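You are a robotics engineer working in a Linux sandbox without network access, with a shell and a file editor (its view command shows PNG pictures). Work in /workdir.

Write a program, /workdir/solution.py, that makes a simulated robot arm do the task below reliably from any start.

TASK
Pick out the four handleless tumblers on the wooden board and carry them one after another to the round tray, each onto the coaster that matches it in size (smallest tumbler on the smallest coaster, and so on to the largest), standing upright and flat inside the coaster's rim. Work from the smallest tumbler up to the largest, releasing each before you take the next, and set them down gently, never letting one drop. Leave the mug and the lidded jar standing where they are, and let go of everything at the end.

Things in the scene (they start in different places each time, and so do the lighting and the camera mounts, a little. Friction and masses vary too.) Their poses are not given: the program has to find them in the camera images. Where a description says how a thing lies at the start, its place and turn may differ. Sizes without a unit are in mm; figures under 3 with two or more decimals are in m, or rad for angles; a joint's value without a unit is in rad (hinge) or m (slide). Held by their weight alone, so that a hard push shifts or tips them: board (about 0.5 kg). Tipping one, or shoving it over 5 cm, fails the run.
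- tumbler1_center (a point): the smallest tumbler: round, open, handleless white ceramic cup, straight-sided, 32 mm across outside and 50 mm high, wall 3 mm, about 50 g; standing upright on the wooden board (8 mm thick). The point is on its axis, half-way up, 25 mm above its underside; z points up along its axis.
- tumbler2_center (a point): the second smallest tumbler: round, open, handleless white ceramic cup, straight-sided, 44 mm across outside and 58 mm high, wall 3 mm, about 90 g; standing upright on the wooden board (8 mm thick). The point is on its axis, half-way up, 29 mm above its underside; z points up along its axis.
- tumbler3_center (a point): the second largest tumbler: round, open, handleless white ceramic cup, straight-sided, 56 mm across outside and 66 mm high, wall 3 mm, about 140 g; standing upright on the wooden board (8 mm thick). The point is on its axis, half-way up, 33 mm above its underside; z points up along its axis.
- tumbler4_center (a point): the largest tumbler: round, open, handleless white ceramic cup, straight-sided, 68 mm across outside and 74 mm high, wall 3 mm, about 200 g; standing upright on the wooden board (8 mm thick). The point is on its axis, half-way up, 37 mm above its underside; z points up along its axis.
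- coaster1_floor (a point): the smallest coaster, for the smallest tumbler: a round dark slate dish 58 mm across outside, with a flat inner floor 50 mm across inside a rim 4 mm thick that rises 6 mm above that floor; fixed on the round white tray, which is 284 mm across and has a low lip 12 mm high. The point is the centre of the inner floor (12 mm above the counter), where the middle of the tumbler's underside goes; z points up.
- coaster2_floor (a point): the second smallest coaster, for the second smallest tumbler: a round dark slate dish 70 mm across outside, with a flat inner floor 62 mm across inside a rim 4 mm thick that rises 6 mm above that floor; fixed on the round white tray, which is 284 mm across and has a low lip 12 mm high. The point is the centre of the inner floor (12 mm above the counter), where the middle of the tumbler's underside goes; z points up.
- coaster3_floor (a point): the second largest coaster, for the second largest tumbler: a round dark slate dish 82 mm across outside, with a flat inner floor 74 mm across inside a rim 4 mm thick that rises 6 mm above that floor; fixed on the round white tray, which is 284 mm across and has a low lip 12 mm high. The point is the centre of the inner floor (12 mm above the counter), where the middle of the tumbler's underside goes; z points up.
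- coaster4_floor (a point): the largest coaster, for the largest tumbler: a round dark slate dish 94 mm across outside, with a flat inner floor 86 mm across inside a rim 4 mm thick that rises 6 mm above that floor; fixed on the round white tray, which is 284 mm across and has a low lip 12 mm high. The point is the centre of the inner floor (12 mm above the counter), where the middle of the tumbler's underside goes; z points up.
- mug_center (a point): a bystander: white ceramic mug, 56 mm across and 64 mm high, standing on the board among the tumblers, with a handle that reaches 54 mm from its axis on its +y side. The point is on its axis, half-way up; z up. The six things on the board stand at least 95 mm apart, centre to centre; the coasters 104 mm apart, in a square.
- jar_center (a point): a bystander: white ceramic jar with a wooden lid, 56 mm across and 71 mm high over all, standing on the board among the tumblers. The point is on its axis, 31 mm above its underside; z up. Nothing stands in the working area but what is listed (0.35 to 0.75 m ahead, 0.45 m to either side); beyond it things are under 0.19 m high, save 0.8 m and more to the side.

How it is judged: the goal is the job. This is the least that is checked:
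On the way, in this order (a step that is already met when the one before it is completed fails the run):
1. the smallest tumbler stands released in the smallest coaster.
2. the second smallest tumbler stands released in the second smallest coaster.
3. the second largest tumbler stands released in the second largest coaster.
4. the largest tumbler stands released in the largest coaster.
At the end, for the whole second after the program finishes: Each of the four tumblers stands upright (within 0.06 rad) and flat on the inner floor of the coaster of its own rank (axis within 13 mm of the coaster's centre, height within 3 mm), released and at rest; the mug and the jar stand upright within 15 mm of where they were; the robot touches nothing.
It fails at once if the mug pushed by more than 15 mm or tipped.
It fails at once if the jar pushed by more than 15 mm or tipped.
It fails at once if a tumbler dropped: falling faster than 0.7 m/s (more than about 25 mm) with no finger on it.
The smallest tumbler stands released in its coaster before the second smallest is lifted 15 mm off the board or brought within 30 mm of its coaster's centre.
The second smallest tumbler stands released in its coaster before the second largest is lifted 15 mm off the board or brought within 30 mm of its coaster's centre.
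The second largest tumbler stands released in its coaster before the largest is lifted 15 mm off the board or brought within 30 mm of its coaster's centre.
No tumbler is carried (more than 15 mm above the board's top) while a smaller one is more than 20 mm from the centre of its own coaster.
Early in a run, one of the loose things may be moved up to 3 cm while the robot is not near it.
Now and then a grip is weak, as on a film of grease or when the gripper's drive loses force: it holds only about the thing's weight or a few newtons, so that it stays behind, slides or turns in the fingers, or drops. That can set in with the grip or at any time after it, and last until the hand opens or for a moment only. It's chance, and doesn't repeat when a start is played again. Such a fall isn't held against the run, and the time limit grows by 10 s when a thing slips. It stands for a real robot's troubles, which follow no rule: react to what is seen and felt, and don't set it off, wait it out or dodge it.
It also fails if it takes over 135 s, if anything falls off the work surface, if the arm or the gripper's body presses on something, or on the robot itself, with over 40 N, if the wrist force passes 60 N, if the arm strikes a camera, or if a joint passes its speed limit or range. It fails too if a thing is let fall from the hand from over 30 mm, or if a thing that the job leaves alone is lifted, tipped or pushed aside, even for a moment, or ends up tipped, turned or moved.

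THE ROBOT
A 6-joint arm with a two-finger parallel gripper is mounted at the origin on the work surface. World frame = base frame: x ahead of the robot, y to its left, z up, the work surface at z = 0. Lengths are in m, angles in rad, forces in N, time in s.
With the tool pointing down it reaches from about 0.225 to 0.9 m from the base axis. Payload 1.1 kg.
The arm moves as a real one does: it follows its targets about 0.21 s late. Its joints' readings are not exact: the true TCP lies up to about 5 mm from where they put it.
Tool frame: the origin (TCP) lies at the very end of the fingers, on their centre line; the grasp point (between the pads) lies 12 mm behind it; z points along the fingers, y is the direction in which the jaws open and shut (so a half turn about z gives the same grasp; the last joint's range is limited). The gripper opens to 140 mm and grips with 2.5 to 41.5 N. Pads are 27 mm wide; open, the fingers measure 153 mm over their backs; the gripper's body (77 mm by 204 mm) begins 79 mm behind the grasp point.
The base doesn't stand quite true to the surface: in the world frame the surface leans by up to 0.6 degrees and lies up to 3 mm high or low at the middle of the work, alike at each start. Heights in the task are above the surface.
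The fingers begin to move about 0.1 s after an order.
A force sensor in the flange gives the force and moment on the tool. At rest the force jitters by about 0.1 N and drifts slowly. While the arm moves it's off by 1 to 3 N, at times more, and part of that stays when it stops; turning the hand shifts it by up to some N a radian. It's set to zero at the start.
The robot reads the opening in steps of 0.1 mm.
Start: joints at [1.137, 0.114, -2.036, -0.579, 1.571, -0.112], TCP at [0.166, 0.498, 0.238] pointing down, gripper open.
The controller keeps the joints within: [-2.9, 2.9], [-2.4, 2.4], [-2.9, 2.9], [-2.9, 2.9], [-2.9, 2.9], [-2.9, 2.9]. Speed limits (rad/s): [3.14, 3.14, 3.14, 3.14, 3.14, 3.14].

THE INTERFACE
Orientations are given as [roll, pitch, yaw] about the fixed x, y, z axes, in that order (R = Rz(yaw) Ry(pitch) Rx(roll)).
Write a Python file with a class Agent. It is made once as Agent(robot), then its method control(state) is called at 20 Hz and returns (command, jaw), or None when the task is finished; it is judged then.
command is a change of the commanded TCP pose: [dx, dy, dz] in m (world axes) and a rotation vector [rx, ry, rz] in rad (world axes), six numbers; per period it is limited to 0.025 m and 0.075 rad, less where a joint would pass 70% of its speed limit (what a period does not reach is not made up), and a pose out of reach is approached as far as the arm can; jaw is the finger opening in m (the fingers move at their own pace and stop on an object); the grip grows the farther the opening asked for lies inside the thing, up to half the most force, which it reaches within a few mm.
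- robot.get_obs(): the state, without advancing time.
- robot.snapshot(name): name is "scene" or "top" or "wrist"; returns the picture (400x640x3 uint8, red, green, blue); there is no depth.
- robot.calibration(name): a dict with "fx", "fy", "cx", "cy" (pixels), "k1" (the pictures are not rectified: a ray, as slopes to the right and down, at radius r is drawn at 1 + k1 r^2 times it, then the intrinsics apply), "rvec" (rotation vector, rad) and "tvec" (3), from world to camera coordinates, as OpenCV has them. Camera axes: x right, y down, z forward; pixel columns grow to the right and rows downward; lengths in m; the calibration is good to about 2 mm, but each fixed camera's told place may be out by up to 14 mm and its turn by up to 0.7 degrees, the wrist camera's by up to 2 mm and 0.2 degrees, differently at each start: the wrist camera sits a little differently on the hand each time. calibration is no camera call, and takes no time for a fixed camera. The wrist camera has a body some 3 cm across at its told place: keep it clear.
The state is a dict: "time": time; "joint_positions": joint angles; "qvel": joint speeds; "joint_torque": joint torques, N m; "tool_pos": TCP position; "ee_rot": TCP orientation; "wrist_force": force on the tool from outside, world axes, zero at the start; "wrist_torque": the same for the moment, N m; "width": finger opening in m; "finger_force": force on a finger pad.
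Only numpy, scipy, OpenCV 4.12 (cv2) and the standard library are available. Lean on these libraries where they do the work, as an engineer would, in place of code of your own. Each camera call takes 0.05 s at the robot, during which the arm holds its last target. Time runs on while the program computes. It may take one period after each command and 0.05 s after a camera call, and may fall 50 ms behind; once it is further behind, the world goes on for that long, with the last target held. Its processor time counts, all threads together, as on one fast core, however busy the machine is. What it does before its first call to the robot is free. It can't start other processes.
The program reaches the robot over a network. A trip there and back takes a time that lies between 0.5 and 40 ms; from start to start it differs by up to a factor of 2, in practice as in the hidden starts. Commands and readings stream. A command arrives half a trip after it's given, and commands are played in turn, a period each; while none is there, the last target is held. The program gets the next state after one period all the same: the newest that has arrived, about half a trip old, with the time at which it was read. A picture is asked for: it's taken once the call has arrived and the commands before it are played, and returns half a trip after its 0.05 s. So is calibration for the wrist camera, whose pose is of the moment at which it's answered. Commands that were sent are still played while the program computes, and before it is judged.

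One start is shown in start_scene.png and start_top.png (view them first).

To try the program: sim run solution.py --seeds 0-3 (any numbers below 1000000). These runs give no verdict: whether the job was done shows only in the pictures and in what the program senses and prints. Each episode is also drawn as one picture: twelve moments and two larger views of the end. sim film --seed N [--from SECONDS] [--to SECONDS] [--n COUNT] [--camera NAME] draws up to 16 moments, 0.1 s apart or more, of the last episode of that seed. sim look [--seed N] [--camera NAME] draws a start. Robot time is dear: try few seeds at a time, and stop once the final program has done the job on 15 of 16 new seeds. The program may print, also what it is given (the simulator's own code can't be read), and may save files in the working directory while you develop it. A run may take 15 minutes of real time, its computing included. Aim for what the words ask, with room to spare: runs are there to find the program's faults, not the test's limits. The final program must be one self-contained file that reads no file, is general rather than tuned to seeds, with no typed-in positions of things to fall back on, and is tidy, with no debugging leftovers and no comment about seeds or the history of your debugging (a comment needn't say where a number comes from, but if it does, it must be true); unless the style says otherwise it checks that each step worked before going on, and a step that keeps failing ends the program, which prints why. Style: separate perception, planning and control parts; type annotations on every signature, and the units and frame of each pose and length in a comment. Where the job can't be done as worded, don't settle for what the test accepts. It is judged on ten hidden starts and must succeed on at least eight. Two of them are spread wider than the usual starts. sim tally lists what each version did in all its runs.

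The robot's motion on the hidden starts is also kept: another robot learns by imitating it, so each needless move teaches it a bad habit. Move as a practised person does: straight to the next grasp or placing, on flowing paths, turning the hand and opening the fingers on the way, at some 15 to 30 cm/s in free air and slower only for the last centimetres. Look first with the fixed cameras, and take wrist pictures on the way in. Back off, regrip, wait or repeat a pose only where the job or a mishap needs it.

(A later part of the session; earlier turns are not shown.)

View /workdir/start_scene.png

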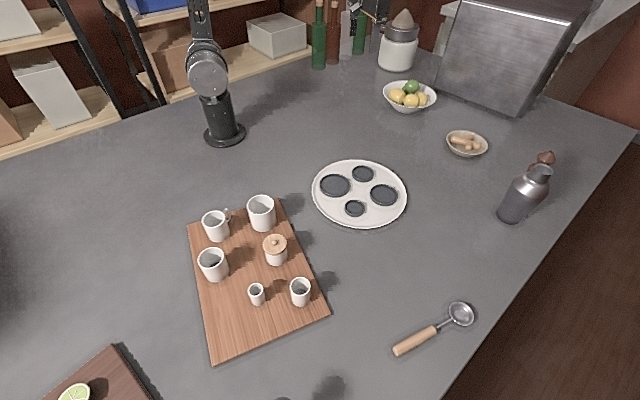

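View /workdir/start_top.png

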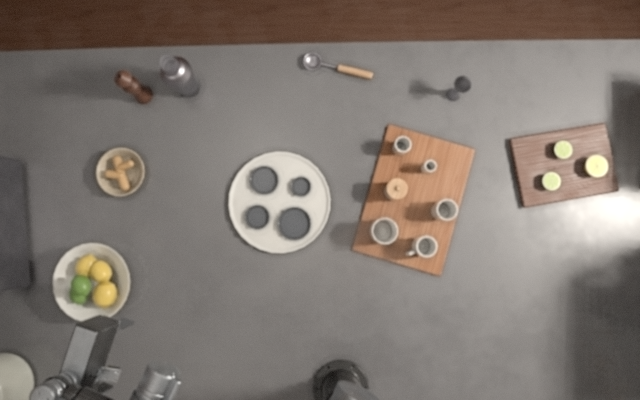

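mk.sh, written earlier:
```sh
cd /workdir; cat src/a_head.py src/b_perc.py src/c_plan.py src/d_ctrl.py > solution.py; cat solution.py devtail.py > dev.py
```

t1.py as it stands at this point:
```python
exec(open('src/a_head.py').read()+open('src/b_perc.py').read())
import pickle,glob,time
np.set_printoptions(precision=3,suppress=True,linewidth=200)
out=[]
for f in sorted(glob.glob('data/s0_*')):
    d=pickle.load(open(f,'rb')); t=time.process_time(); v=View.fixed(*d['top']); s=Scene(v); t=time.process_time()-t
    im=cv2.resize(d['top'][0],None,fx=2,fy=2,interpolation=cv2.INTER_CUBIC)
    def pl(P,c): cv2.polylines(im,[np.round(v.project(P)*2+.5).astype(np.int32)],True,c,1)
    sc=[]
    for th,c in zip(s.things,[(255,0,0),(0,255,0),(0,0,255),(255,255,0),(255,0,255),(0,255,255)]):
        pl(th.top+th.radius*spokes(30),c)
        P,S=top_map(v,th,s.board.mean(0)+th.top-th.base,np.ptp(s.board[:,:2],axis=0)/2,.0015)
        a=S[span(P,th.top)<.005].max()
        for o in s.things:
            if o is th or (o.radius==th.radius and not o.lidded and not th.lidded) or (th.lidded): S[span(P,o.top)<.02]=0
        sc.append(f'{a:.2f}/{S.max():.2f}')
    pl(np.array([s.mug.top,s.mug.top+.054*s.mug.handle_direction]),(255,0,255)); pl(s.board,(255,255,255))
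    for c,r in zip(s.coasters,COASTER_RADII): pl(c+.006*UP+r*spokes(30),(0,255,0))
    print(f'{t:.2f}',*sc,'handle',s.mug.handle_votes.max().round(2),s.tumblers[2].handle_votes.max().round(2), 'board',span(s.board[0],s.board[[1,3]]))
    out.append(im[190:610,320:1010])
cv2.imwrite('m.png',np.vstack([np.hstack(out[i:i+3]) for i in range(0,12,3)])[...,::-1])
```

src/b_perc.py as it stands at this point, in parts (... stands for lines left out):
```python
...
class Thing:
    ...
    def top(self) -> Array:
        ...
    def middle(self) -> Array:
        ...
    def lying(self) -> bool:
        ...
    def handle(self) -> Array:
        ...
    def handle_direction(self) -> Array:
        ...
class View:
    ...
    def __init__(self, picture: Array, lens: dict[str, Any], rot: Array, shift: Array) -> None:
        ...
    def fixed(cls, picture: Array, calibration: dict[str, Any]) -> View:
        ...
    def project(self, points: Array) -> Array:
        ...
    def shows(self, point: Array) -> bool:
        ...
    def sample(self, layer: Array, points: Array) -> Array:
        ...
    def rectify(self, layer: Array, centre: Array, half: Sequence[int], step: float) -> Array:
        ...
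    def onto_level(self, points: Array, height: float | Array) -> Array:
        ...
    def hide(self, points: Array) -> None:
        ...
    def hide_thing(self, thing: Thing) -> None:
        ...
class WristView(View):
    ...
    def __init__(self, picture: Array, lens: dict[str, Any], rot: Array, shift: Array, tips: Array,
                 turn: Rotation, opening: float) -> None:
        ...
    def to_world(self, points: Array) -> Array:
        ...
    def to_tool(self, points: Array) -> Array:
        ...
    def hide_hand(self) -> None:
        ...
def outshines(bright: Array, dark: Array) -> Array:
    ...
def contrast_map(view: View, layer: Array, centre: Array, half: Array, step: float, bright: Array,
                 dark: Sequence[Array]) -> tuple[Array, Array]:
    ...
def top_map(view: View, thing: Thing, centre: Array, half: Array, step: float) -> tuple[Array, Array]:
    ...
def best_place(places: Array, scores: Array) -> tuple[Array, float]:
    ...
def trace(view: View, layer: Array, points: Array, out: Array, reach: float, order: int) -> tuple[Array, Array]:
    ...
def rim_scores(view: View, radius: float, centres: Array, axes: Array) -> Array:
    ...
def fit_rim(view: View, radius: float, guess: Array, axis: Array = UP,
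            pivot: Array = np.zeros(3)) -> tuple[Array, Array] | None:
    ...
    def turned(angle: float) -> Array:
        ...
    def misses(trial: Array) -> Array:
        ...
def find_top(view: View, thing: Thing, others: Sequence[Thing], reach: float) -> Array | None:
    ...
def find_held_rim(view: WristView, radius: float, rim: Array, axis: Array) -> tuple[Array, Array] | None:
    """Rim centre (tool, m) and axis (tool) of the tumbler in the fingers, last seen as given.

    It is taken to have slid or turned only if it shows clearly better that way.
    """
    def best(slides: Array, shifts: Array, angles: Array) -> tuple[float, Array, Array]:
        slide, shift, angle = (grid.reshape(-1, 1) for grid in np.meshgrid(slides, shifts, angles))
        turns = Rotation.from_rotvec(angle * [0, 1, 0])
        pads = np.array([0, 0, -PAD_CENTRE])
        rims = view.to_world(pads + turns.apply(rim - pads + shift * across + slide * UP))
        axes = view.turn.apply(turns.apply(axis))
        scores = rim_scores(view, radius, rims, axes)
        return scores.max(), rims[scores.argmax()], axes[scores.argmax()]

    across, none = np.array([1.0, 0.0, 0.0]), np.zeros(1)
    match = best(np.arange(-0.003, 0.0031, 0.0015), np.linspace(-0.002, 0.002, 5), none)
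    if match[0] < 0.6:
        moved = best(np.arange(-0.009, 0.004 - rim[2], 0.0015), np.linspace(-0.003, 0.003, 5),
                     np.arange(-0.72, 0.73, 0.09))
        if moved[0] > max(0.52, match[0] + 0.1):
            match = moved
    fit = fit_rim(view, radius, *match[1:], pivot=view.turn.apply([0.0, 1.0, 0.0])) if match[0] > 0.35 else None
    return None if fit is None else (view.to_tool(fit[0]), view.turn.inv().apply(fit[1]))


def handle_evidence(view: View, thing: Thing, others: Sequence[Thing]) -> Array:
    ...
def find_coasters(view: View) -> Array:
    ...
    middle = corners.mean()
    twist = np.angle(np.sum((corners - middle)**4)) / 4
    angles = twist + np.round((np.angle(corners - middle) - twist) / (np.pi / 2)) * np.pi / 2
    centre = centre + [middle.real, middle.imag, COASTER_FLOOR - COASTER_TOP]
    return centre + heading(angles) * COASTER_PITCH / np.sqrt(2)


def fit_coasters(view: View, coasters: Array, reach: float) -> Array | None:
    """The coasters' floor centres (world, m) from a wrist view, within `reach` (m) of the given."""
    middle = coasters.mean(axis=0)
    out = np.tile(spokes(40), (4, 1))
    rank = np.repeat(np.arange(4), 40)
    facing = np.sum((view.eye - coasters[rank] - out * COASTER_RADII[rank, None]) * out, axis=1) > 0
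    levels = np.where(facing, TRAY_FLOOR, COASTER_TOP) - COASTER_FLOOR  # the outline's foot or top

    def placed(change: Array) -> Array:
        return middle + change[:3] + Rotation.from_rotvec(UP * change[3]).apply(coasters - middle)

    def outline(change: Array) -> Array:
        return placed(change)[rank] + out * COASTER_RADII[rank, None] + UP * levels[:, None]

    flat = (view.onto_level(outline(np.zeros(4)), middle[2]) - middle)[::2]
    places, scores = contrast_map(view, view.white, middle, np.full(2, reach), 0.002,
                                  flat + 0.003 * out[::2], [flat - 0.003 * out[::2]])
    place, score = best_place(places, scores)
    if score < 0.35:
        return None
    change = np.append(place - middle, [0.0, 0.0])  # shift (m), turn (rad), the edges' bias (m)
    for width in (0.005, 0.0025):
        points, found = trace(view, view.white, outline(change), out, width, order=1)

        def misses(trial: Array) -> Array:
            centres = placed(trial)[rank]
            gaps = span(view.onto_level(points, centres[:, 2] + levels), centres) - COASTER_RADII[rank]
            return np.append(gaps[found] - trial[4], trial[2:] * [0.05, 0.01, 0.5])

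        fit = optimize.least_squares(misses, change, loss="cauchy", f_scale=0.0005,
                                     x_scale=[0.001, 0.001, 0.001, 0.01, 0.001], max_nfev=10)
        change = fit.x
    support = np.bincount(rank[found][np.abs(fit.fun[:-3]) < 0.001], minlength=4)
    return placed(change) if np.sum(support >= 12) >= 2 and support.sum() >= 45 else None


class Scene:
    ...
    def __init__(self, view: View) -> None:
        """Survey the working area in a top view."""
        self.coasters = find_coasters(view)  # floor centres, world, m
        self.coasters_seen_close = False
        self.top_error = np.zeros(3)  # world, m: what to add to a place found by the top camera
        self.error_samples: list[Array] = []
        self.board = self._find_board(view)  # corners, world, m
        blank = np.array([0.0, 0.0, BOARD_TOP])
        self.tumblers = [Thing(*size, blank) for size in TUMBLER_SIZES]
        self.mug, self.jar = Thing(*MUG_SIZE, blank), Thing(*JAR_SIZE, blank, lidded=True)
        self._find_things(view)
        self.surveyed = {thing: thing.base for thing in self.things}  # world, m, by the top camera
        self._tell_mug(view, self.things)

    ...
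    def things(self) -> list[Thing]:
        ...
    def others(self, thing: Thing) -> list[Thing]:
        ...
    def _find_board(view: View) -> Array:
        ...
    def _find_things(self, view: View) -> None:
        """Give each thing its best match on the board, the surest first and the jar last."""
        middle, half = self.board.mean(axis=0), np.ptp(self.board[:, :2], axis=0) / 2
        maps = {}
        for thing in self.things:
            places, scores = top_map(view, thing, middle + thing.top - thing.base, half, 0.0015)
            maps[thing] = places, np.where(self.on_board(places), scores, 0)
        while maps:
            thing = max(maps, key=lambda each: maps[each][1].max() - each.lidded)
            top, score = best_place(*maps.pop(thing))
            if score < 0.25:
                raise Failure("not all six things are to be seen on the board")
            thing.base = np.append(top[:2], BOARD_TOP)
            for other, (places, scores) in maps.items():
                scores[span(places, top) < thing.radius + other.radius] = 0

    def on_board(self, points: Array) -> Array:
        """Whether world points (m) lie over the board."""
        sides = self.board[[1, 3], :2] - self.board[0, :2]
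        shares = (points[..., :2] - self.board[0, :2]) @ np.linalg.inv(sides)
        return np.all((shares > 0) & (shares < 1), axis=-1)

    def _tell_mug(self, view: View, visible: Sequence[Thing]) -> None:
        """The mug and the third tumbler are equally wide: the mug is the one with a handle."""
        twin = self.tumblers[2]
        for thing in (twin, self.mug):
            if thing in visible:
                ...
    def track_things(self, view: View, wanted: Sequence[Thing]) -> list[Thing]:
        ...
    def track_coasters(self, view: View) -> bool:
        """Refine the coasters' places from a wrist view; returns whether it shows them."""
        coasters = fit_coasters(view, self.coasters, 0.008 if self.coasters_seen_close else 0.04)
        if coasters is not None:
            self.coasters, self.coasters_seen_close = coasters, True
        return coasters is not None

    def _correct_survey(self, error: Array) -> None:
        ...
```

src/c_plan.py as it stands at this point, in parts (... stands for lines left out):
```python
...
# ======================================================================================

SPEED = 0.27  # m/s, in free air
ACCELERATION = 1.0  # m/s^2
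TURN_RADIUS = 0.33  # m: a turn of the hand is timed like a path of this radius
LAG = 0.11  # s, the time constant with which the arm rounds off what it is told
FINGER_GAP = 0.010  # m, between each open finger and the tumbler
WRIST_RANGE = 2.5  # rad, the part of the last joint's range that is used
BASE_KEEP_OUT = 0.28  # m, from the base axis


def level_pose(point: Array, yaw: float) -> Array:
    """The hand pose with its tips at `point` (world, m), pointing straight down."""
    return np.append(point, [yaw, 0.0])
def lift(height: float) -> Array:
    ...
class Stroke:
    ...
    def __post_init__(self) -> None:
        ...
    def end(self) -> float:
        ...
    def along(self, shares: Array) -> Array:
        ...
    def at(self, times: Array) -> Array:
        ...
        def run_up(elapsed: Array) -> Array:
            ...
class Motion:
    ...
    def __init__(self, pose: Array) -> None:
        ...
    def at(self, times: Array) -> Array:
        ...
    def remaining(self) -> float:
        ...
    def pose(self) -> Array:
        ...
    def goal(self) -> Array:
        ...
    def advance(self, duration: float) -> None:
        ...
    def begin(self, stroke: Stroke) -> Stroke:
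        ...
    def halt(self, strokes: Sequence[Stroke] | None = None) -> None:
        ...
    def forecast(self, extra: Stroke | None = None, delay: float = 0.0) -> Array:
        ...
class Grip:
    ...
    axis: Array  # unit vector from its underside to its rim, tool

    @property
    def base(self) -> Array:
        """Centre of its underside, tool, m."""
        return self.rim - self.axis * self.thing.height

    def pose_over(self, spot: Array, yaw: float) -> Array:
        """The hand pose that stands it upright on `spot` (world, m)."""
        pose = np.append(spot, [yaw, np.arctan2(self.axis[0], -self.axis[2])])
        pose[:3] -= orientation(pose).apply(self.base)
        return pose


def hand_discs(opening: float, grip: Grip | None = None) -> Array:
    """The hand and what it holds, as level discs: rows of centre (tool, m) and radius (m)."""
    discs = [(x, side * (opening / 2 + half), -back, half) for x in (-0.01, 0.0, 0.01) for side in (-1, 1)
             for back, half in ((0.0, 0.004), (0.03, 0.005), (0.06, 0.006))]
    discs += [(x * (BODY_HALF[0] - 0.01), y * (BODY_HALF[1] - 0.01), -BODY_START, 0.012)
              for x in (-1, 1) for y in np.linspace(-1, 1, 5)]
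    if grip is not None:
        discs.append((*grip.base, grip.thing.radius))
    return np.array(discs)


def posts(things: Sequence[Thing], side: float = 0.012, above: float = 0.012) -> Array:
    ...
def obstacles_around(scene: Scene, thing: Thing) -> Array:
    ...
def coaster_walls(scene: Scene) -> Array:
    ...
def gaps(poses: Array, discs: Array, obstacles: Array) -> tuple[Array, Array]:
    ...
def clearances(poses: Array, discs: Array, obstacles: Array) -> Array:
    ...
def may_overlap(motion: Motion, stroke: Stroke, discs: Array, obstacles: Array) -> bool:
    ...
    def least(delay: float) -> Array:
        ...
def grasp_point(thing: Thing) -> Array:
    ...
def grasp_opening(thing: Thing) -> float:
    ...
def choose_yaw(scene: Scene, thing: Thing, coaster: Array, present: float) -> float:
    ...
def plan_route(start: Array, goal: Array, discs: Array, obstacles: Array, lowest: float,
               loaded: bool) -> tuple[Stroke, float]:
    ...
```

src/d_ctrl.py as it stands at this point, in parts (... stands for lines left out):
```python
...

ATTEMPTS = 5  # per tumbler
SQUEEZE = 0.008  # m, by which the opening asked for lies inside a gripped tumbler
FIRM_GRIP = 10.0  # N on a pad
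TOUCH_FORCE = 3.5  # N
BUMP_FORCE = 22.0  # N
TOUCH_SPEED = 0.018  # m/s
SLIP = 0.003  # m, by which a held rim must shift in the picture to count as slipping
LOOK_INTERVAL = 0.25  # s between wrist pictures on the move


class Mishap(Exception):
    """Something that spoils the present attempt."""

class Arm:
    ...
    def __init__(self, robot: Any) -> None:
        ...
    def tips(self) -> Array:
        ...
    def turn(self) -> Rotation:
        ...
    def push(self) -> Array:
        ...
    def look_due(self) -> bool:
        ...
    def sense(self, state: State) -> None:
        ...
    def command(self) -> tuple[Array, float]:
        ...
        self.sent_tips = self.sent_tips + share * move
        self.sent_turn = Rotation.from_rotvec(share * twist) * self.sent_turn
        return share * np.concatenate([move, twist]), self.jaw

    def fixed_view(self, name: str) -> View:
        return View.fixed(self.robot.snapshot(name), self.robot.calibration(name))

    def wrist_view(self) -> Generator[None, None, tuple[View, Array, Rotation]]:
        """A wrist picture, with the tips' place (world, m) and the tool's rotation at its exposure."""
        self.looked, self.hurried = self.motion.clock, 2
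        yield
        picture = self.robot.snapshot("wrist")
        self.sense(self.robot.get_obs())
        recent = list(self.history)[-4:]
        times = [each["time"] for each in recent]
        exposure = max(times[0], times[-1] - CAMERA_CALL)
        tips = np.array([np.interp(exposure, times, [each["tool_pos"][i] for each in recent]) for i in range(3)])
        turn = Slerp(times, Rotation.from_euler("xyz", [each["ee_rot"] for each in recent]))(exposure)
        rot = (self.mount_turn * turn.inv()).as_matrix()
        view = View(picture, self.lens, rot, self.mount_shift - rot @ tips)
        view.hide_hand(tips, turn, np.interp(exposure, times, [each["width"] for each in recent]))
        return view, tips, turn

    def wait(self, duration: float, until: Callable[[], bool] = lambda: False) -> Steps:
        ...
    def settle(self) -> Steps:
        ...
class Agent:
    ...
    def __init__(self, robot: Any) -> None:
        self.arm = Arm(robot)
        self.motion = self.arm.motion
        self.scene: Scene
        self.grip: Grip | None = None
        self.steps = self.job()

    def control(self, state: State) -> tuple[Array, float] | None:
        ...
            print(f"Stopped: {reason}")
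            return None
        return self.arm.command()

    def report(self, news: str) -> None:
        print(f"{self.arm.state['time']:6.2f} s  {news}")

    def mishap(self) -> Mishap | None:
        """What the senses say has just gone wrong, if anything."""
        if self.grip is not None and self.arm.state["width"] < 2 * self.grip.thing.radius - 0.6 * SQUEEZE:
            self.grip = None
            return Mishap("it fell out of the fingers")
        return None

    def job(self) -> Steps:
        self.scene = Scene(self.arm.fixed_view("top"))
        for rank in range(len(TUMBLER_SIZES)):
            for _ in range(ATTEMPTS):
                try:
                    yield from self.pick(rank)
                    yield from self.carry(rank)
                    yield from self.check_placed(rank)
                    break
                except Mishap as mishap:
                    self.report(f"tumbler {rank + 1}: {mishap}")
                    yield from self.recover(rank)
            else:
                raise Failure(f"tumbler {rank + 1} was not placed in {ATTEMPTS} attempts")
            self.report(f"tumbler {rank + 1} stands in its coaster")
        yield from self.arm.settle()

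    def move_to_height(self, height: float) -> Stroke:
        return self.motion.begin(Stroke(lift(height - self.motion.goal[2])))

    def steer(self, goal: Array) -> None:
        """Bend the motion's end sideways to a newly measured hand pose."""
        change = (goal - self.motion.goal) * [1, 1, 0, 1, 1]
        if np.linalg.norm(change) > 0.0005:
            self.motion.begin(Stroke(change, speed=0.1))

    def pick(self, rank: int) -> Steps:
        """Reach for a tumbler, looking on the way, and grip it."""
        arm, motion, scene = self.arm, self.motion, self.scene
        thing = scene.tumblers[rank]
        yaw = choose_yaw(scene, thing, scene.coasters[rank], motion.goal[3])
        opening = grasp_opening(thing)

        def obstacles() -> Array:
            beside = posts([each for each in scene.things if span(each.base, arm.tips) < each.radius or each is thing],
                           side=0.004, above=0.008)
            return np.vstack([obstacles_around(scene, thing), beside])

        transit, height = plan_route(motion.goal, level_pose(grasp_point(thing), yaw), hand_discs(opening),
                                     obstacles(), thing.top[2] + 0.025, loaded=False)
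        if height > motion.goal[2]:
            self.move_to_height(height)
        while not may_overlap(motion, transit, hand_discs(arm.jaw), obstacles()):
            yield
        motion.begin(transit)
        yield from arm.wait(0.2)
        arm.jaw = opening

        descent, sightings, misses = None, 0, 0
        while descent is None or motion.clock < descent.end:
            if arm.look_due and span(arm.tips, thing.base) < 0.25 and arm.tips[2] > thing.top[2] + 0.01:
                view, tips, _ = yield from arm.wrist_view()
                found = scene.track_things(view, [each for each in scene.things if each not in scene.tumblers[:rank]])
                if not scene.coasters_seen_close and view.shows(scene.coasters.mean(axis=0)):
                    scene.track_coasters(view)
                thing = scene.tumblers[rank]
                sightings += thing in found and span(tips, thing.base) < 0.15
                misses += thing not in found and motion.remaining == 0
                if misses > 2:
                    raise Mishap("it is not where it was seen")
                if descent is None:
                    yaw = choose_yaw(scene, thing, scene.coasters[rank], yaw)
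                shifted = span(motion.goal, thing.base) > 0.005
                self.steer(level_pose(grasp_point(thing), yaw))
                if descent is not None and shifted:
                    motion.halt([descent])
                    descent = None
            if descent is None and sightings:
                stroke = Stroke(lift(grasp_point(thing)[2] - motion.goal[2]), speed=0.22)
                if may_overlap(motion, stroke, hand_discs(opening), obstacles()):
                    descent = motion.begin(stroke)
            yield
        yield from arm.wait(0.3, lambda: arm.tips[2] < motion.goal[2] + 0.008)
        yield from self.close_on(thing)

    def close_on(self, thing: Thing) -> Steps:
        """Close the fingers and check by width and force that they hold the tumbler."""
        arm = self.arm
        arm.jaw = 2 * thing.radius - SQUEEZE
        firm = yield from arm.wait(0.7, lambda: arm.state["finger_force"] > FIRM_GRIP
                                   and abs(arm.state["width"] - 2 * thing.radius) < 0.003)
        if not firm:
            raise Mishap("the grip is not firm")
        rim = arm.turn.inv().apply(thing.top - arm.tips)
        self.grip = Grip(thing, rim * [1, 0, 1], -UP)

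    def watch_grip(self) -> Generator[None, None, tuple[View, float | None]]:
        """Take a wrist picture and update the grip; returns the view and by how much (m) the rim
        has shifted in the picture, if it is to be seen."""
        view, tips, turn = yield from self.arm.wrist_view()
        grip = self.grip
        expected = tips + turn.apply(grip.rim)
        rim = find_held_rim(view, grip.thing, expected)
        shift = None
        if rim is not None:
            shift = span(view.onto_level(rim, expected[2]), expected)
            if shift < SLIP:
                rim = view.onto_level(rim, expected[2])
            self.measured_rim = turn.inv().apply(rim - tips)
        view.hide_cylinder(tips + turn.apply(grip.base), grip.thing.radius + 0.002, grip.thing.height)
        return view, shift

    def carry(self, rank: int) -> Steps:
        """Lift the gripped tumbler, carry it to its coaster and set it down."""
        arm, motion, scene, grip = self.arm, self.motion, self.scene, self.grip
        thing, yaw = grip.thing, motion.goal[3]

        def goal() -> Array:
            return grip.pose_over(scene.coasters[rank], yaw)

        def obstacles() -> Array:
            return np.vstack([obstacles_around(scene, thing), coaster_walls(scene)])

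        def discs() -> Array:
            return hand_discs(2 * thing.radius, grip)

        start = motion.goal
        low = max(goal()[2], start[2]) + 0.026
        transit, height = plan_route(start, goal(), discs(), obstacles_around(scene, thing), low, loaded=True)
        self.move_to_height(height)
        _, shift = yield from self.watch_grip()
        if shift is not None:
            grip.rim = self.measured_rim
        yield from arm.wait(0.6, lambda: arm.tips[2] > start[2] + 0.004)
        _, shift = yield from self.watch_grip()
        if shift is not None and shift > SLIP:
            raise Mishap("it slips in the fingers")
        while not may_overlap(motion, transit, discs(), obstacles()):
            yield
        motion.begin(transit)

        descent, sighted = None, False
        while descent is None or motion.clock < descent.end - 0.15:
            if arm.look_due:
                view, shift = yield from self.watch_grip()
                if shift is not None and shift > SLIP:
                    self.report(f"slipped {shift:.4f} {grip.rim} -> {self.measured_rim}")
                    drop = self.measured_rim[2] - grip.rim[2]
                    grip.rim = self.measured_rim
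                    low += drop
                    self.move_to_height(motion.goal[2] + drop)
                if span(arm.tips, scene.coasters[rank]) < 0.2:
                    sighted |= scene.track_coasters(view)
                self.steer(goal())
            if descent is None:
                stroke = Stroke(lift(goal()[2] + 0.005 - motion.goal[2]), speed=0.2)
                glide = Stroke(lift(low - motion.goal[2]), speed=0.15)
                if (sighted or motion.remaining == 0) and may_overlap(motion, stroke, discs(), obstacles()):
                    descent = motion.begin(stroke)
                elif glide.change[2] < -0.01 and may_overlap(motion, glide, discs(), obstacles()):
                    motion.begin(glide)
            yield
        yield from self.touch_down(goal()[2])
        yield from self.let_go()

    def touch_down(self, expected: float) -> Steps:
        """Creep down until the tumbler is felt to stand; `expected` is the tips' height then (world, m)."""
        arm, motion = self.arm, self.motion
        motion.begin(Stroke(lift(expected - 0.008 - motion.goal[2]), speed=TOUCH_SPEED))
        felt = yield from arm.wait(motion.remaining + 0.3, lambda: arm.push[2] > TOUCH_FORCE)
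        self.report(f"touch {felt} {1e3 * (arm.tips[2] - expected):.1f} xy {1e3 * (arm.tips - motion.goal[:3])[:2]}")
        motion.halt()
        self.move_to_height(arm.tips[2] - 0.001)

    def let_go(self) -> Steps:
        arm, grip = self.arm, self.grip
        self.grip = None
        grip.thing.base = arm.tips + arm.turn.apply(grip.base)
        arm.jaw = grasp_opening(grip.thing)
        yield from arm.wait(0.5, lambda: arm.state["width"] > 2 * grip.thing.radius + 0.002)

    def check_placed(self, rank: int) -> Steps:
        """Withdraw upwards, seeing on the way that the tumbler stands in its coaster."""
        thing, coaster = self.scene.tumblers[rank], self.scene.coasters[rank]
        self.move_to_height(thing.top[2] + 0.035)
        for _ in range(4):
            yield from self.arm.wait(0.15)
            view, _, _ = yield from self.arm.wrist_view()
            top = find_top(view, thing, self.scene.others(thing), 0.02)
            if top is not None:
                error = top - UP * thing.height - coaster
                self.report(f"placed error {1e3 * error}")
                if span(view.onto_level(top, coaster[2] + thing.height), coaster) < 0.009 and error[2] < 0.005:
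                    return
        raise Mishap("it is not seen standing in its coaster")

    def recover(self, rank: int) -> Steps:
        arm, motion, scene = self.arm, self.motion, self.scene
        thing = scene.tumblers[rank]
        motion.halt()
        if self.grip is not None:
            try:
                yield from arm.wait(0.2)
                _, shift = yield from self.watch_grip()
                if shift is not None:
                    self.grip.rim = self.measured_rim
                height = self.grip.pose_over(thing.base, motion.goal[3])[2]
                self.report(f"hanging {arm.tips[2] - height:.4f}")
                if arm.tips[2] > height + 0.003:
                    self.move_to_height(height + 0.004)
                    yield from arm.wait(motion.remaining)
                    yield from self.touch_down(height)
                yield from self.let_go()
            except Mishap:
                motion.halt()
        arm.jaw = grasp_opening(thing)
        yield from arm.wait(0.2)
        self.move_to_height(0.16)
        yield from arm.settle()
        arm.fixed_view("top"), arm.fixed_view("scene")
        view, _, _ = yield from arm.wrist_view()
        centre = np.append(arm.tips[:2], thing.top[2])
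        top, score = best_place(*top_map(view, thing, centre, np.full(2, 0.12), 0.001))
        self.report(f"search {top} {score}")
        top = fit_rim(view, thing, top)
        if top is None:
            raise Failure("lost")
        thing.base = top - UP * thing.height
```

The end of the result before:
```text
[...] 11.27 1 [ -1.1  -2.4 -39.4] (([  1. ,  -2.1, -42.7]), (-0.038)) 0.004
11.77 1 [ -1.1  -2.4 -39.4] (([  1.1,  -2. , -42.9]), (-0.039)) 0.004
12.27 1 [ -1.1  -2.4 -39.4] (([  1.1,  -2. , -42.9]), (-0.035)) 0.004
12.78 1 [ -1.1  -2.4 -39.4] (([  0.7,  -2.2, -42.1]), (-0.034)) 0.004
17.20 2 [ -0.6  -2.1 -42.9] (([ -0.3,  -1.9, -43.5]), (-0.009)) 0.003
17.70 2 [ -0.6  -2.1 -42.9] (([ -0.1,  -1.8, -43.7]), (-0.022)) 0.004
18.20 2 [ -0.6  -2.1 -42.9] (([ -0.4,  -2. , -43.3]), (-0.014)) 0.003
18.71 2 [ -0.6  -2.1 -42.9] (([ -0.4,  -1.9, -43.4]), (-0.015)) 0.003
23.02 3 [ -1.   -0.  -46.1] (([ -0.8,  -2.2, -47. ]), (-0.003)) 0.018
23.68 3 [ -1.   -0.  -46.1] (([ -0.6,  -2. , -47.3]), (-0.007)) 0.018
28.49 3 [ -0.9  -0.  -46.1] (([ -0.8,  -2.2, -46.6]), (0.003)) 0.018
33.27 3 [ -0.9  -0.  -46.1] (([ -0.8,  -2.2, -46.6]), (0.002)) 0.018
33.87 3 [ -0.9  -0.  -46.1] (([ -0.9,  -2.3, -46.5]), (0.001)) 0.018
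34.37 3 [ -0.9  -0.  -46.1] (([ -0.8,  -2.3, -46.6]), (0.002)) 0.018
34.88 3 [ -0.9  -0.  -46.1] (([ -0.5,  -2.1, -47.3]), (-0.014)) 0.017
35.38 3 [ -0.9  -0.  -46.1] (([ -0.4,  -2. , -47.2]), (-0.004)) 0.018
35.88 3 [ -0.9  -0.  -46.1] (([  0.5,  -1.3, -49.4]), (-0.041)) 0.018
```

```bash
cd /workdir; python3 - <<'E'
s=open('src/b_perc.py').read()
s=s.replace('''    fit = fit_rim(view, radius, *match[1:], pivot=view.turn.apply([0.0, 1.0, 0.0])) if match[0] > 0.35 else None
    return''','''    fit = fit_rim(view, radius, *match[1:], pivot=view.turn.apply([0.0, 1.0, 0.0])) if match[0] > 0.35 else None
    if fit is not None and np.linalg.norm(fit[1] - view.turn.apply(axis)) < 0.08:  # too little to be sure of
        fit = fit_rim(view, radius, fit[0], view.turn.apply(axis))
    return''')
s=s.replace('def fit_coasters(view: View, coasters: Array, reach: float) -> Array | None:','def fit_coasters(view: View, coasters: Array, reach: float, level_known: bool) -> Array | None:')
s=s.replace("trial[2:] * [0.05, 0.01, 0.5])","trial[2:] * stiffness)")
s=s.replace("    for width in (0.005, 0.0025):","    stiffness = np.array([3.0 if level_known else 0.08, 0.05 if level_known else 0.01, 0.5])\n    for width in (0.005, 0.0025):")
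s=s.replace("0.008 if self.coasters_seen_close else 0.04)","0.008 if self.coasters_seen_close else 0.04, self.coasters_felt)")
s=s.replace("        self.coasters_seen_close = False\n","        self.coasters_seen_close = False\n        self.coasters_felt = False  # their height is known by touch\n")
s=s.replace('''    def on_board(self, points: Array) -> Array:
        """Whether world points (m) lie over the board."""
        sides = self.board[[1, 3], :2] - self.board[0, :2]
        shares = (points[..., :2] - self.board[0, :2]) @ np.linalg.inv(sides)
        return np.all((shares > 0) & (shares < 1), axis=-1)
''','''    def within_board(self, points: Array) -> Array:
        """How far (m) world points (m) lie inside the board's edge; negative outside it."""
        sides = self.board[[1, 3], :2] - self.board[0, :2]
        lengths = np.linalg.norm(sides, axis=1)
        offsets = (points[..., :2] - self.board[:, :2].mean(axis=0)) @ sides.T / lengths
        return np.min(lengths / 2 - np.abs(offsets), axis=-1)

    def floor_height(self, points: Array) -> Array:
        """Height (world, m) of the board, tray, coaster floor or counter under world points (m)."""
        board, coaster = self.board[0, 2], self.coasters[0, 2]
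        height = np.where(self.within_board(points) > 0, board, board - BOARD_TOP)
        height = np.where(span(points, self.coasters.mean(axis=0)) < TRAY_RADIUS,
                          coaster - COASTER_FLOOR + TRAY_FLOOR, height)
        return np.where(np.any(span(points[..., None, :], self.coasters) < COASTER_RADII, axis=-1), coaster, height)
''').replace("np.where(self.on_board(places), scores, 0)","np.where(self.within_board(places) > 0, scores, 0)")
s=s.rstrip('\n')+'''

    def in_coaster(self, rank: int) -> bool:
        """Whether a tumbler, as last seen, stands inside its coaster's rim."""
        thing, coaster = self.tumblers[rank], self.coasters[rank]
        return bool(not thing.lying and span(thing.base, coaster) < 0.007 and thing.base[2] < coaster[2] + 0.005)


'''
open('src/b_perc.py','w').write(s)

s=open('src/c_plan.py').read()
s=s.replace('''    def pose_over(''','''    def held_at(self, tips: Array, turn: Rotation) -> Thing:
        """The tumbler in the world when the tips are at `tips` (world, m), turned as given."""
        return replace(self.thing, base=tips + turn.apply(self.base), axis=turn.apply(self.axis))

    def pose_over(''')
s=s.rstrip('\n')+'''


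def free_spots(scene: Scene, thing: Thing, room: float) -> Array:
    """Places (world, m) on the board or the counter that are flat and empty for `room` (m) around."""
    spots = np.stack(np.meshgrid(np.arange(0.35, 0.75, 0.01), np.arange(-0.45, 0.45, 0.01), 0.0), -1).reshape(-1, 3)
    obstacles = obstacles_around(scene, thing)
    free = np.all(span(spots[:, None], obstacles) > obstacles[:, 3] + room, axis=1)
    free &= np.abs(scene.within_board(spots)) > room + 0.004
    free &= span(spots, scene.coasters.mean(axis=0)) > TRAY_RADIUS + room + 0.01
    return spots[free] + UP * scene.floor_height(spots[free])[:, None]


'''
open('src/c_plan.py','w').write(s)

s=open('src/d_ctrl.py').read()
s=s.replace('''Generator[None, None, tuple[View, Array, Rotation]]:
        """A wrist picture, with the tips' place (world, m) and the tool's rotation at its exposure."""''','''Generator[None, None, WristView]:
        """Take a wrist picture without stopping."""''')
s=s.replace('''        view = View(picture, self.lens, rot, self.mount_shift - rot @ tips)
        view.hide_hand(tips, turn, np.interp(exposure, times, [each["width"] for each in recent]))
        return view, tips, turn''','''        opening = np.interp(exposure, times, [each["width"] for each in recent])
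        return WristView(picture, self.lens, rot, self.mount_shift - rot @ tips, tips, turn, opening)''')
s=s.replace("SLIP = 0.003 ","SLIP = 0.002 ")
i=s.index('    def mishap(self)')
s=s[:i]+'''    def mishap(self) -> Mishap | None:
        """What the senses say has just gone wrong, if anything."""
        arm, grip = self.arm, self.grip
        if grip is not None and arm.state["width"] < 2 * grip.thing.radius - 0.6 * SQUEEZE:
            self.end_grip()
            return Mishap("it fell out of the fingers")
        if np.linalg.norm(arm.push) > BUMP_FORCE and self.motion.clock > self.bumped + 1.0:
            self.bumped = self.motion.clock
            return Mishap("the hand ran into something")
        if grip is not None and not self.salvaging and arm.state["finger_force"] < FIRM_GRIP:
            return Mishap("the grip lost its force")
        return None

    def job(self) -> Steps:
        self.scene = Scene(self.arm.fixed_view("top"))
        for rank in range(len(TUMBLER_SIZES)):
            yield from self.deliver(rank)
            self.report(f"tumbler {rank + 1} stands in its coaster")
        yield from self.arm.settle()

    def deliver(self, rank: int) -> Steps:
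        """Get one tumbler into its coaster, starting over after a mishap."""
        scene, motion = self.scene, self.motion
        for attempt in range(ATTEMPTS):
            try:
                if attempt:
                    yield from self.recover(rank)
                if not scene.in_coaster(rank):
                    yield from self.pick(rank)
                    yield from self.carry(rank)
                thing = scene.tumblers[rank]
                self.move_to_height(max(motion.goal[2], thing.top[2] + 0.035))
                if (yield from self.look_down_at(thing)) and scene.in_coaster(rank):
                    self.report(f"placed error {1e3 * (thing.base - scene.coasters[rank])}")
                    return
                raise Mishap("it is not seen standing in its coaster")
            except Mishap as mishap:
                self.report(f"tumbler {rank + 1}: {mishap}")
                motion.halt()
                if np.linalg.norm(self.arm.push) > BUMP_FORCE:
                    motion.begin(Stroke(np.append(self.arm.tips + UP * 0.005 - motion.goal[:3], [0, 0])))
        raise Failure(f"tumbler {rank + 1} was not placed in {ATTEMPTS} attempts")

    def move_to_height(self, height: float, speed: float = SPEED) -> Stroke:
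        """Bend the motion's end up or down to `height` (world, m)."""
        return self.motion.begin(Stroke(lift(height - self.motion.goal[2]), speed=speed))

    def steer(self, goal: Array) -> None:
        """Bend the motion's end sideways to a newly measured hand pose."""
        change = (goal - self.motion.goal) * [1, 1, 0, 1, 1]
        if np.linalg.norm(change) > 0.0005:
            self.motion.begin(Stroke(change, speed=0.12))

    def pick(self, rank: int) -> Steps:
        """Reach for a standing tumbler, looking on the way, and grip it."""
        arm, motion, scene = self.arm, self.motion, self.scene
        thing = scene.tumblers[rank]
        yaw = choose_yaw(scene, thing, scene.coasters[rank], motion.goal[3])

        def obstacles() -> Array:
            straddled = [each for each in scene.things if each is thing or span(each.base, arm.tips) < each.radius]
            return np.vstack([obstacles_around(scene, thing), posts(straddled, side=0.004, above=0.008)])

        discs = hand_discs(grasp_opening(thing))
        sighted = thing.seen_close and span(motion.goal, thing.base) < 0.006
        if sighted:
            self.steer(level_pose(thing.base, yaw))
        else:
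            transit, height = plan_route(motion.goal, level_pose(grasp_point(thing), yaw), discs, obstacles(),
                                         thing.top[2] + 0.025, loaded=False)
            self.move_to_height(max(height, motion.goal[2]))
            while not may_overlap(motion, transit, hand_discs(arm.jaw), obstacles()):
                yield
            motion.begin(transit)
            yield from arm.wait(0.2)
        arm.jaw = grasp_opening(thing)

        descent, misses = None, 0
        while descent is None or motion.clock < descent.end:
            if arm.look_due and span(arm.tips, thing.base) < 0.25 and arm.tips[2] > thing.top[2] + 0.01:
                view = yield from arm.wrist_view()
                view.hide_hand()
                found = scene.track_things(view, scene.things[rank:])
                if not scene.coasters_seen_close and view.shows(scene.coasters.mean(axis=0)):
                    scene.track_coasters(view)
                sighted &= thing is scene.tumblers[rank]
                thing = scene.tumblers[rank]
                sighted |= thing in found and span(view.tips, thing.base) < 0.15
                misses += thing not in found and motion.remaining == 0
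                if misses > 2:
                    raise Mishap("it is not where it was seen")
                if descent is None:
                    yaw = choose_yaw(scene, thing, scene.coasters[rank], yaw)
                elif span(motion.goal, thing.base) > 0.005:
                    motion.halt([descent])
                    descent = None
                self.steer(level_pose(thing.base, yaw))
            if descent is None and sighted:
                stroke = Stroke(lift(grasp_point(thing)[2] - motion.goal[2]), speed=0.22)
                if may_overlap(motion, stroke, discs, obstacles()):
                    descent = motion.begin(stroke)
            yield
        yield from self.close_on(thing)

    def close_on(self, thing: Thing) -> Steps:
        """Close the fingers as the hand arrives, and check by width and force that they hold."""
        arm = self.arm
        yield from arm.wait(0.4, lambda: np.linalg.norm(arm.tips - self.motion.goal[:3]) < 0.006)
        arm.jaw = 2 * thing.radius - SQUEEZE
        firm = yield from arm.wait(0.7, lambda: arm.state["finger_force"] > FIRM_GRIP
                                   and abs(arm.state["width"] - 2 * thing.radius) < 0.003)
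        if not firm:
            raise Mishap("the grip is not firm")
        to_tool = orientation(self.motion.goal).inv()
        self.grip = Grip(thing, to_tool.apply(thing.top - arm.tips) * [1, 0, 1], to_tool.apply(thing.axis))
        self.salvaging = False

    def end_grip(self) -> None:
        """Note that the tumbler leaves the fingers where it now is."""
        thing, held = self.grip.thing, self.grip.held_at(self.arm.tips, self.arm.turn)
        thing.base = np.append(held.base[:2], self.scene.floor_height(held.base))
        thing.axis = UP
        self.grip = None

    def watch_grip(self, first: bool = False) -> Generator[None, None, tuple[WristView, Array]]:
        """See how the tumbler sits in the fingers.  Returns the view, the hand and tumbler blanked
        out, and how far its rim has slipped (tool, m) since the last look."""
        view = yield from self.arm.wrist_view()
        grip, slip = self.grip, np.zeros(3)
        found = find_held_rim(view, grip.thing.radius, grip.rim, grip.axis)
        if found is not None:
            last = view.to_world(grip.rim)
            if first or span(view.onto_level(view.to_world(found[0]), last[2]), last) > SLIP:
                slip = found[0] - grip.rim
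                grip.rim, grip.axis = found
                if not first:
                    self.report(f"slip {1e3 * slip} {grip.axis}")
        view.hide_hand()
        view.hide_thing(grip.held_at(view.tips, view.turn))
        return view, slip

    def carry(self, rank: int) -> Steps:
        """Lift the gripped tumbler, see that it comes along, and stand it in its coaster."""
        arm, scene = self.arm, self.scene
        start = arm.tips
        transit = self.rise_for(scene.coasters[rank])
        yield from self.watch_grip(first=True)
        yield from arm.wait(0.6, lambda: arm.tips[2] > start[2] + 0.0015)
        _, slip = yield from self.watch_grip()
        if slip.any():
            raise Mishap("it does not come along")
        felt = yield from self.convey(transit, lambda: scene.coasters[rank], rank)
        error = self.grip.held_at(arm.tips, arm.turn).base[2] - scene.coasters[rank, 2]
        self.report(f"touch {felt} {1e3 * error:.1f} xy {1e3 * (arm.tips - self.motion.goal[:3])[:2]}")
        if felt and abs(error) < 0.005:
            scene.coasters = scene.coasters + UP * error
            scene.coasters_felt = True
        yield from self.let_go()

    def rise_for(self, spot: Array) -> Stroke:
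        """Plan the gripped tumbler's way to `spot` (world, m) and start to rise to its height."""
        grip, start = self.grip, self.motion.goal
        goal = grip.pose_over(spot, start[3])
        floor = max(goal[2], grip.pose_over(self.scene.board[0], start[3])[2])
        transit, height = plan_route(start, goal, grip.discs(), obstacles_around(self.scene, grip.thing),
                                     floor + CARRY_HEIGHT, loaded=True)
        self.move_to_height(max(height, start[2]))
        return transit

    def convey(self, transit: Stroke, spot: Callable[[], Array], rank: int | None) -> Steps:
        """Move the gripped tumbler to `spot` (world, m) and lower it until it stands, looking on
        the way at the grip and at the coaster of the given rank.  Returns whether it was felt to stand."""
        arm, motion, scene, grip = self.arm, self.motion, self.scene, self.grip

        def goal() -> Array:
            return grip.pose_over(spot(), motion.goal[3])

        def clear(stroke: Stroke) -> bool:
            obstacles = np.vstack([obstacles_around(scene, grip.thing), coaster_walls(scene)])
            return may_overlap(motion, stroke, grip.discs(), obstacles)

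        while not clear(transit):
            yield
        motion.begin(transit)
        descent, sighted, sliding = None, rank is None, False
        while descent is None or motion.clock < descent.end - 0.15:
            if arm.look_due or sliding:
                view, slip = yield from self.watch_grip()
                if slip.any():
                    if not self.salvaging and (sliding or not grip.secure or slip[2] > 0.01):
                        raise Mishap("it slides in the fingers")
                    if descent is not None:
                        motion.halt([descent])
                        descent = None
                sliding = slip.any() and not self.salvaging
                if rank is not None and span(arm.tips, spot()) < 0.2:
                    for other in scene.tumblers[:rank]:
                        view.hide_thing(other)
                    sighted |= scene.track_coasters(view)
                self.steer(goal())
            if descent is None:
                drop = goal()[2] - motion.goal[2]
                stroke, glide = Stroke(lift(drop + 0.005), speed=0.16), Stroke(lift(drop + CARRY_HEIGHT), speed=0.15)
                if (sighted or motion.remaining == 0) and clear(stroke):
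                    descent = motion.begin(stroke)
                elif glide.change[2] < -0.01 and clear(glide):
                    motion.begin(glide)
            elif arm.push[2] > 2 * TOUCH_FORCE:
                break
            yield
        return (yield from self.touch_down(spot()[2]))

    def touch_down(self, floor: float) -> Steps:
        """Creep down until the tumbler stands on the floor at about `floor` (world, m); returns
        whether that was felt.  A weak grip feels nothing: it lets the tumbler ride up instead."""
        arm, motion = self.arm, self.motion
        self.salvaging = True
        self.move_to_height(min(floor + 0.008, motion.goal[2]), TOUCH_SPEED)
        end = motion.clock + motion.remaining + 0.3
        while arm.push[2] < TOUCH_FORCE and motion.clock < end:
            if arm.look_due and self.grip.held_at(arm.tips, arm.turn).base[2] < floor - 0.004:
                _, slip = yield from self.watch_grip()
                if slip[2] < 0:
                    break
            yield
        motion.halt()
        self.move_to_height(arm.tips[2] - 0.001)
        return arm.push[2] >= TOUCH_FORCE

    def let_go(self) -> Steps:
        arm, thing = self.arm, self.grip.thing
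        self.end_grip()
        arm.jaw = grasp_opening(thing)
        if not (yield from arm.wait(0.6, lambda: arm.state["width"] > 2 * thing.radius + 0.002)):
            raise Mishap("the fingers do not open")

    def look_down_at(self, thing: Thing) -> Steps:
        """Measure a tumbler that should be standing under the hand; returns whether it is."""
        for _ in range(3):
            yield from self.arm.wait(0.15)
            view = yield from self.arm.wrist_view()
            top = find_top(view, thing, self.scene.others(thing), 0.02)
            if top is not None:
                thing.base = view.onto_level(top, 0.5 * (top[2] + thing.top[2])) - UP * thing.height
                return True
        return False

    def recover(self, rank: int) -> Steps:
        """After a mishap, end up with open fingers and the tumbler standing at a known place."""
        arm, thing = self.arm, self.scene.tumblers[rank]
        if self.grip is not None:
            yield from self.salvage(rank)
        arm.jaw = grasp_opening(thing)
        if not (yield from self.look_down_at(thing)):
            yield from self.search(rank)

    def salvage(self, rank: int) -> Steps:
        """Stand a badly held tumbler on the nearest free spot, or in its coaster if that is near."""
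        scene, motion, grip = self.scene, self.motion, self.grip
        self.salvaging = True
        below = motion.goal[:3] + orientation(motion.goal).apply(grip.base)
        spots = np.vstack([free_spots(scene, grip.thing, grip.thing.radius + 0.006), grip.thing.base])
        spot = spots[np.argmin(span(spots, below))]
        to_coaster = span(below, scene.coasters[rank]) < span(below, spot) + 0.06
        spot = scene.coasters[rank] if to_coaster else spot
        if span(below, spot) < 0.015:
            transit = Stroke((grip.pose_over(spot, motion.goal[3]) - motion.goal) * [1, 1, 0, 1, 1])
        else:
            transit = self.rise_for(spot)
        if to_coaster:
            yield from self.convey(transit, lambda: scene.coasters[rank], rank)
        else:
            yield from self.convey(transit, lambda: spot, None)
        yield from self.let_go()

    def search(self, rank: int) -> Steps:
        arm, thing = self.arm, self.scene.tumblers[rank]
        self.move_to_height(0.16)
        yield from arm.settle()
        yield from arm.wait(1.0)
        arm.fixed_view("top"), arm.fixed_view("scene")
        view = yield from arm.wrist_view()
        centre = np.append(arm.tips[:2], thing.top[2])
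        top, score = best_place(*top_map(view, thing, centre, np.full(2, 0.12), 0.001))
        self.report(f"search {top} {score}")
        rim = fit_rim(view, thing.radius, top)
        if rim is None or score < 0.55:
            raise Failure("lost")
        thing.base = rim[0] - UP * thing.height
'''
s=s.replace('''        self.steps = self.job()''','''        self.salvaging = False  # the held tumbler is already being put down, whatever its grip
        self.bumped = -np.inf  # s, on the motion's clock
        self.steps = self.job()''')
open('src/d_ctrl.py','w').write(s)
s=open('src/c_plan.py').read()
s=s.replace('''    def held_at(''','''    @property
    def secure(self) -> bool:
        """Whether the pads still lie on it over most of their length, and it hangs nearly straight."""
        return bool(self.rim[2] < -1.5 * PAD_CENTRE and abs(self.axis[0]) < 0.25)

    def discs(self) -> Array:
        """The hand and the tumbler, in the rows of `hand_discs`."""
        return np.vstack([hand_discs(2 * self.thing.radius), np.append(self.base, self.thing.radius)])

    def held_at(''')
s=s.replace('''def hand_discs(opening: float, grip: Grip | None = None) -> Array:
    """The hand and what it holds, as level''','''def hand_discs(opening: float) -> Array:
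    """The hand as level''').replace('''    if grip is not None:
        discs.append((*grip.base, grip.thing.radius))
''','')
s=s.replace("WRIST_RANGE =","CARRY_HEIGHT = 0.026  # m, of a carried tumbler above the floor where nothing is in its way\nWRIST_RANGE =")
open('src/c_plan.py','w').write(s)
E
sh mk.sh; rm data/r_*; sim run dev.py --seeds 2-5
```

```text
seed 2: ran (30.93 s, 0.16 s of it while the program computed)
  peaks (forces smoothed over 0.04 s; joint_speed as a share of its limit): {'wrist_N': 15.19, 'joint_speed': 0.27}
  printed:
    log /workdir/data/r_1799224782692006922.pkl
      6.54 s  touch True 1.3 xy [0.9145 0.9242]
      6.94 s  placed error [ 2.262  -0.7791 -1.2422]
      6.94 s  tumbler 1 stands in its coaster
     14.07 s  touch True -1.2 xy [0.9728 0.3284]
     14.47 s  placed error [ 2.0966 -1.4442 -1.0596]
     14.47 s  tumbler 2 stands in its coaster
     21.40 s  touch True 0.3 xy [0.8991 0.7914]
     21.80 s  placed error [ 2.0269 -0.2149 -0.3683]
     21.80 s  tumbler 3 stands in its coaster
     28.43 s  touch True -3.4 xy [1.0105 0.4465]
     28.83 s  placed error [ 1.9811 -0.7078 -0.4455]
     28.83 s  tumbler 4 stands in its coaster
seed 3: ran (35.6 s, 0.16 s of it while the program computed)
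  peaks (forces smoothed over 0.04 s; joint_speed as a share of its limit): {'wrist_N': 16.89, 'joint_speed': 0.28}
  printed:
    log /workdir/data/r_1799224782692562443.pkl
      7.97 s  touch True 1.1 xy [0.5741 0.5504]
      8.38 s  placed error [ 5.194   2.8926 -1.1181]
      8.38 s  tumbler 1 stands in its coaster
     15.00 s  touch True -0.8 xy [0.3606 0.3317]
     15.40 s  placed error [ 1.6025  0.5837 -0.9418]
     15.40 s  tumbler 2 stands in its coaster
     19.11 s  tumbler 3: the grip lost its force
     20.31 s  slip [ 0.2671  0.0636 -7.1596] [ 0.  0. -1.]
     25.18 s  touch True -1.1 xy [1.2006 0.8802]
     25.57 s  placed error [ 2.2113  1.7698 -0.1303]
     25.57 s  tumbler 3 stands in its coaster
     32.95 s  touch True 0.4 xy [1.2738 0.817 ]
     33.05 s  tumbler 4: the hand ran into something
     33.55 s  placed error [ 2.0672  1.203  -0.3122]
     33.55 s  tumbler 4 stands in its coaster
seed 4: ran (29.12 s, 0.13 s of it while the program computed)
  peaks (forces smoothed over 0.04 s; joint_speed as a share of its limit): {'wrist_N': 14.38, 'joint_speed': 0.25}
  printed:
    log /workdir/data/r_1799224782692091202.pkl
      6.66 s  touch True 2.2 xy [1.2611 0.5711]
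      7.06 s  placed error [ 2.6943 -0.6939 -0.661 ]
      7.06 s  tumbler 1 stands in its coaster
     14.18 s  touch True -4.4 xy [0.4503 0.6754]
     14.58 s  placed error [ 2.3378 -0.4768 -0.8475]
     14.58 s  tumbler 2 stands in its coaster
     19.95 s  touch True -5.9 xy [2.4434 0.0979]
     20.36 s  placed error [ 3.9798  0.6031 -1.6973]
     20.36 s  tumbler 3 stands in its coaster
     26.62 s  touch True -2.8 xy [0.5373 0.6585]
     27.02 s  placed error [ 1.5914  0.3521 -0.2064]
     27.02 s  tumbler 4 stands in its coaster
seed 5: ran (32.27 s, 0.17 s of it while the program computed)
  peaks (forces smoothed over 0.04 s; joint_speed as a share of its limit): {'wrist_N': 16.78, 'joint_speed': 0.31}
  printed:
    log /workdir/data/r_1799224782693108193.pkl
      7.75 s  touch True -1.8 xy [1.1435 0.7848]
      8.15 s  placed error [ 1.1451  0.6983 -0.6406]
      8.15 s  tumbler 1 stands in its coaster
     14.53 s  touch True -2.8 xy [0.4671 0.5996]
     14.93 s  placed error [ 2.3385  0.8859 -0.4199]
     14.93 s  tumbler 2 stands in its coaster
     21.89 s  touch True -0.9 xy [1.3376 1.1245]
     22.30 s  placed error [3.1351 2.0292 0.3074]
     22.30 s  tumbler 3 stands in its coaster
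     29.77 s  touch True -2.1 xy [0.9031 1.3123]
     30.18 s  placed error [ 1.4736  1.5619 -0.0039]
     30.18 s  tumbler 4 stands in its coaster
seed 2 drawn, picture: /workdir/pics/film_20_2.png
seed 3 drawn, picture: /workdir/pics/film_20_3.png
seed 4 drawn, picture: /workdir/pics/film_20_4.png
seed 5 drawn, picture: /workdir/pics/film_20_5.png
4 run
```

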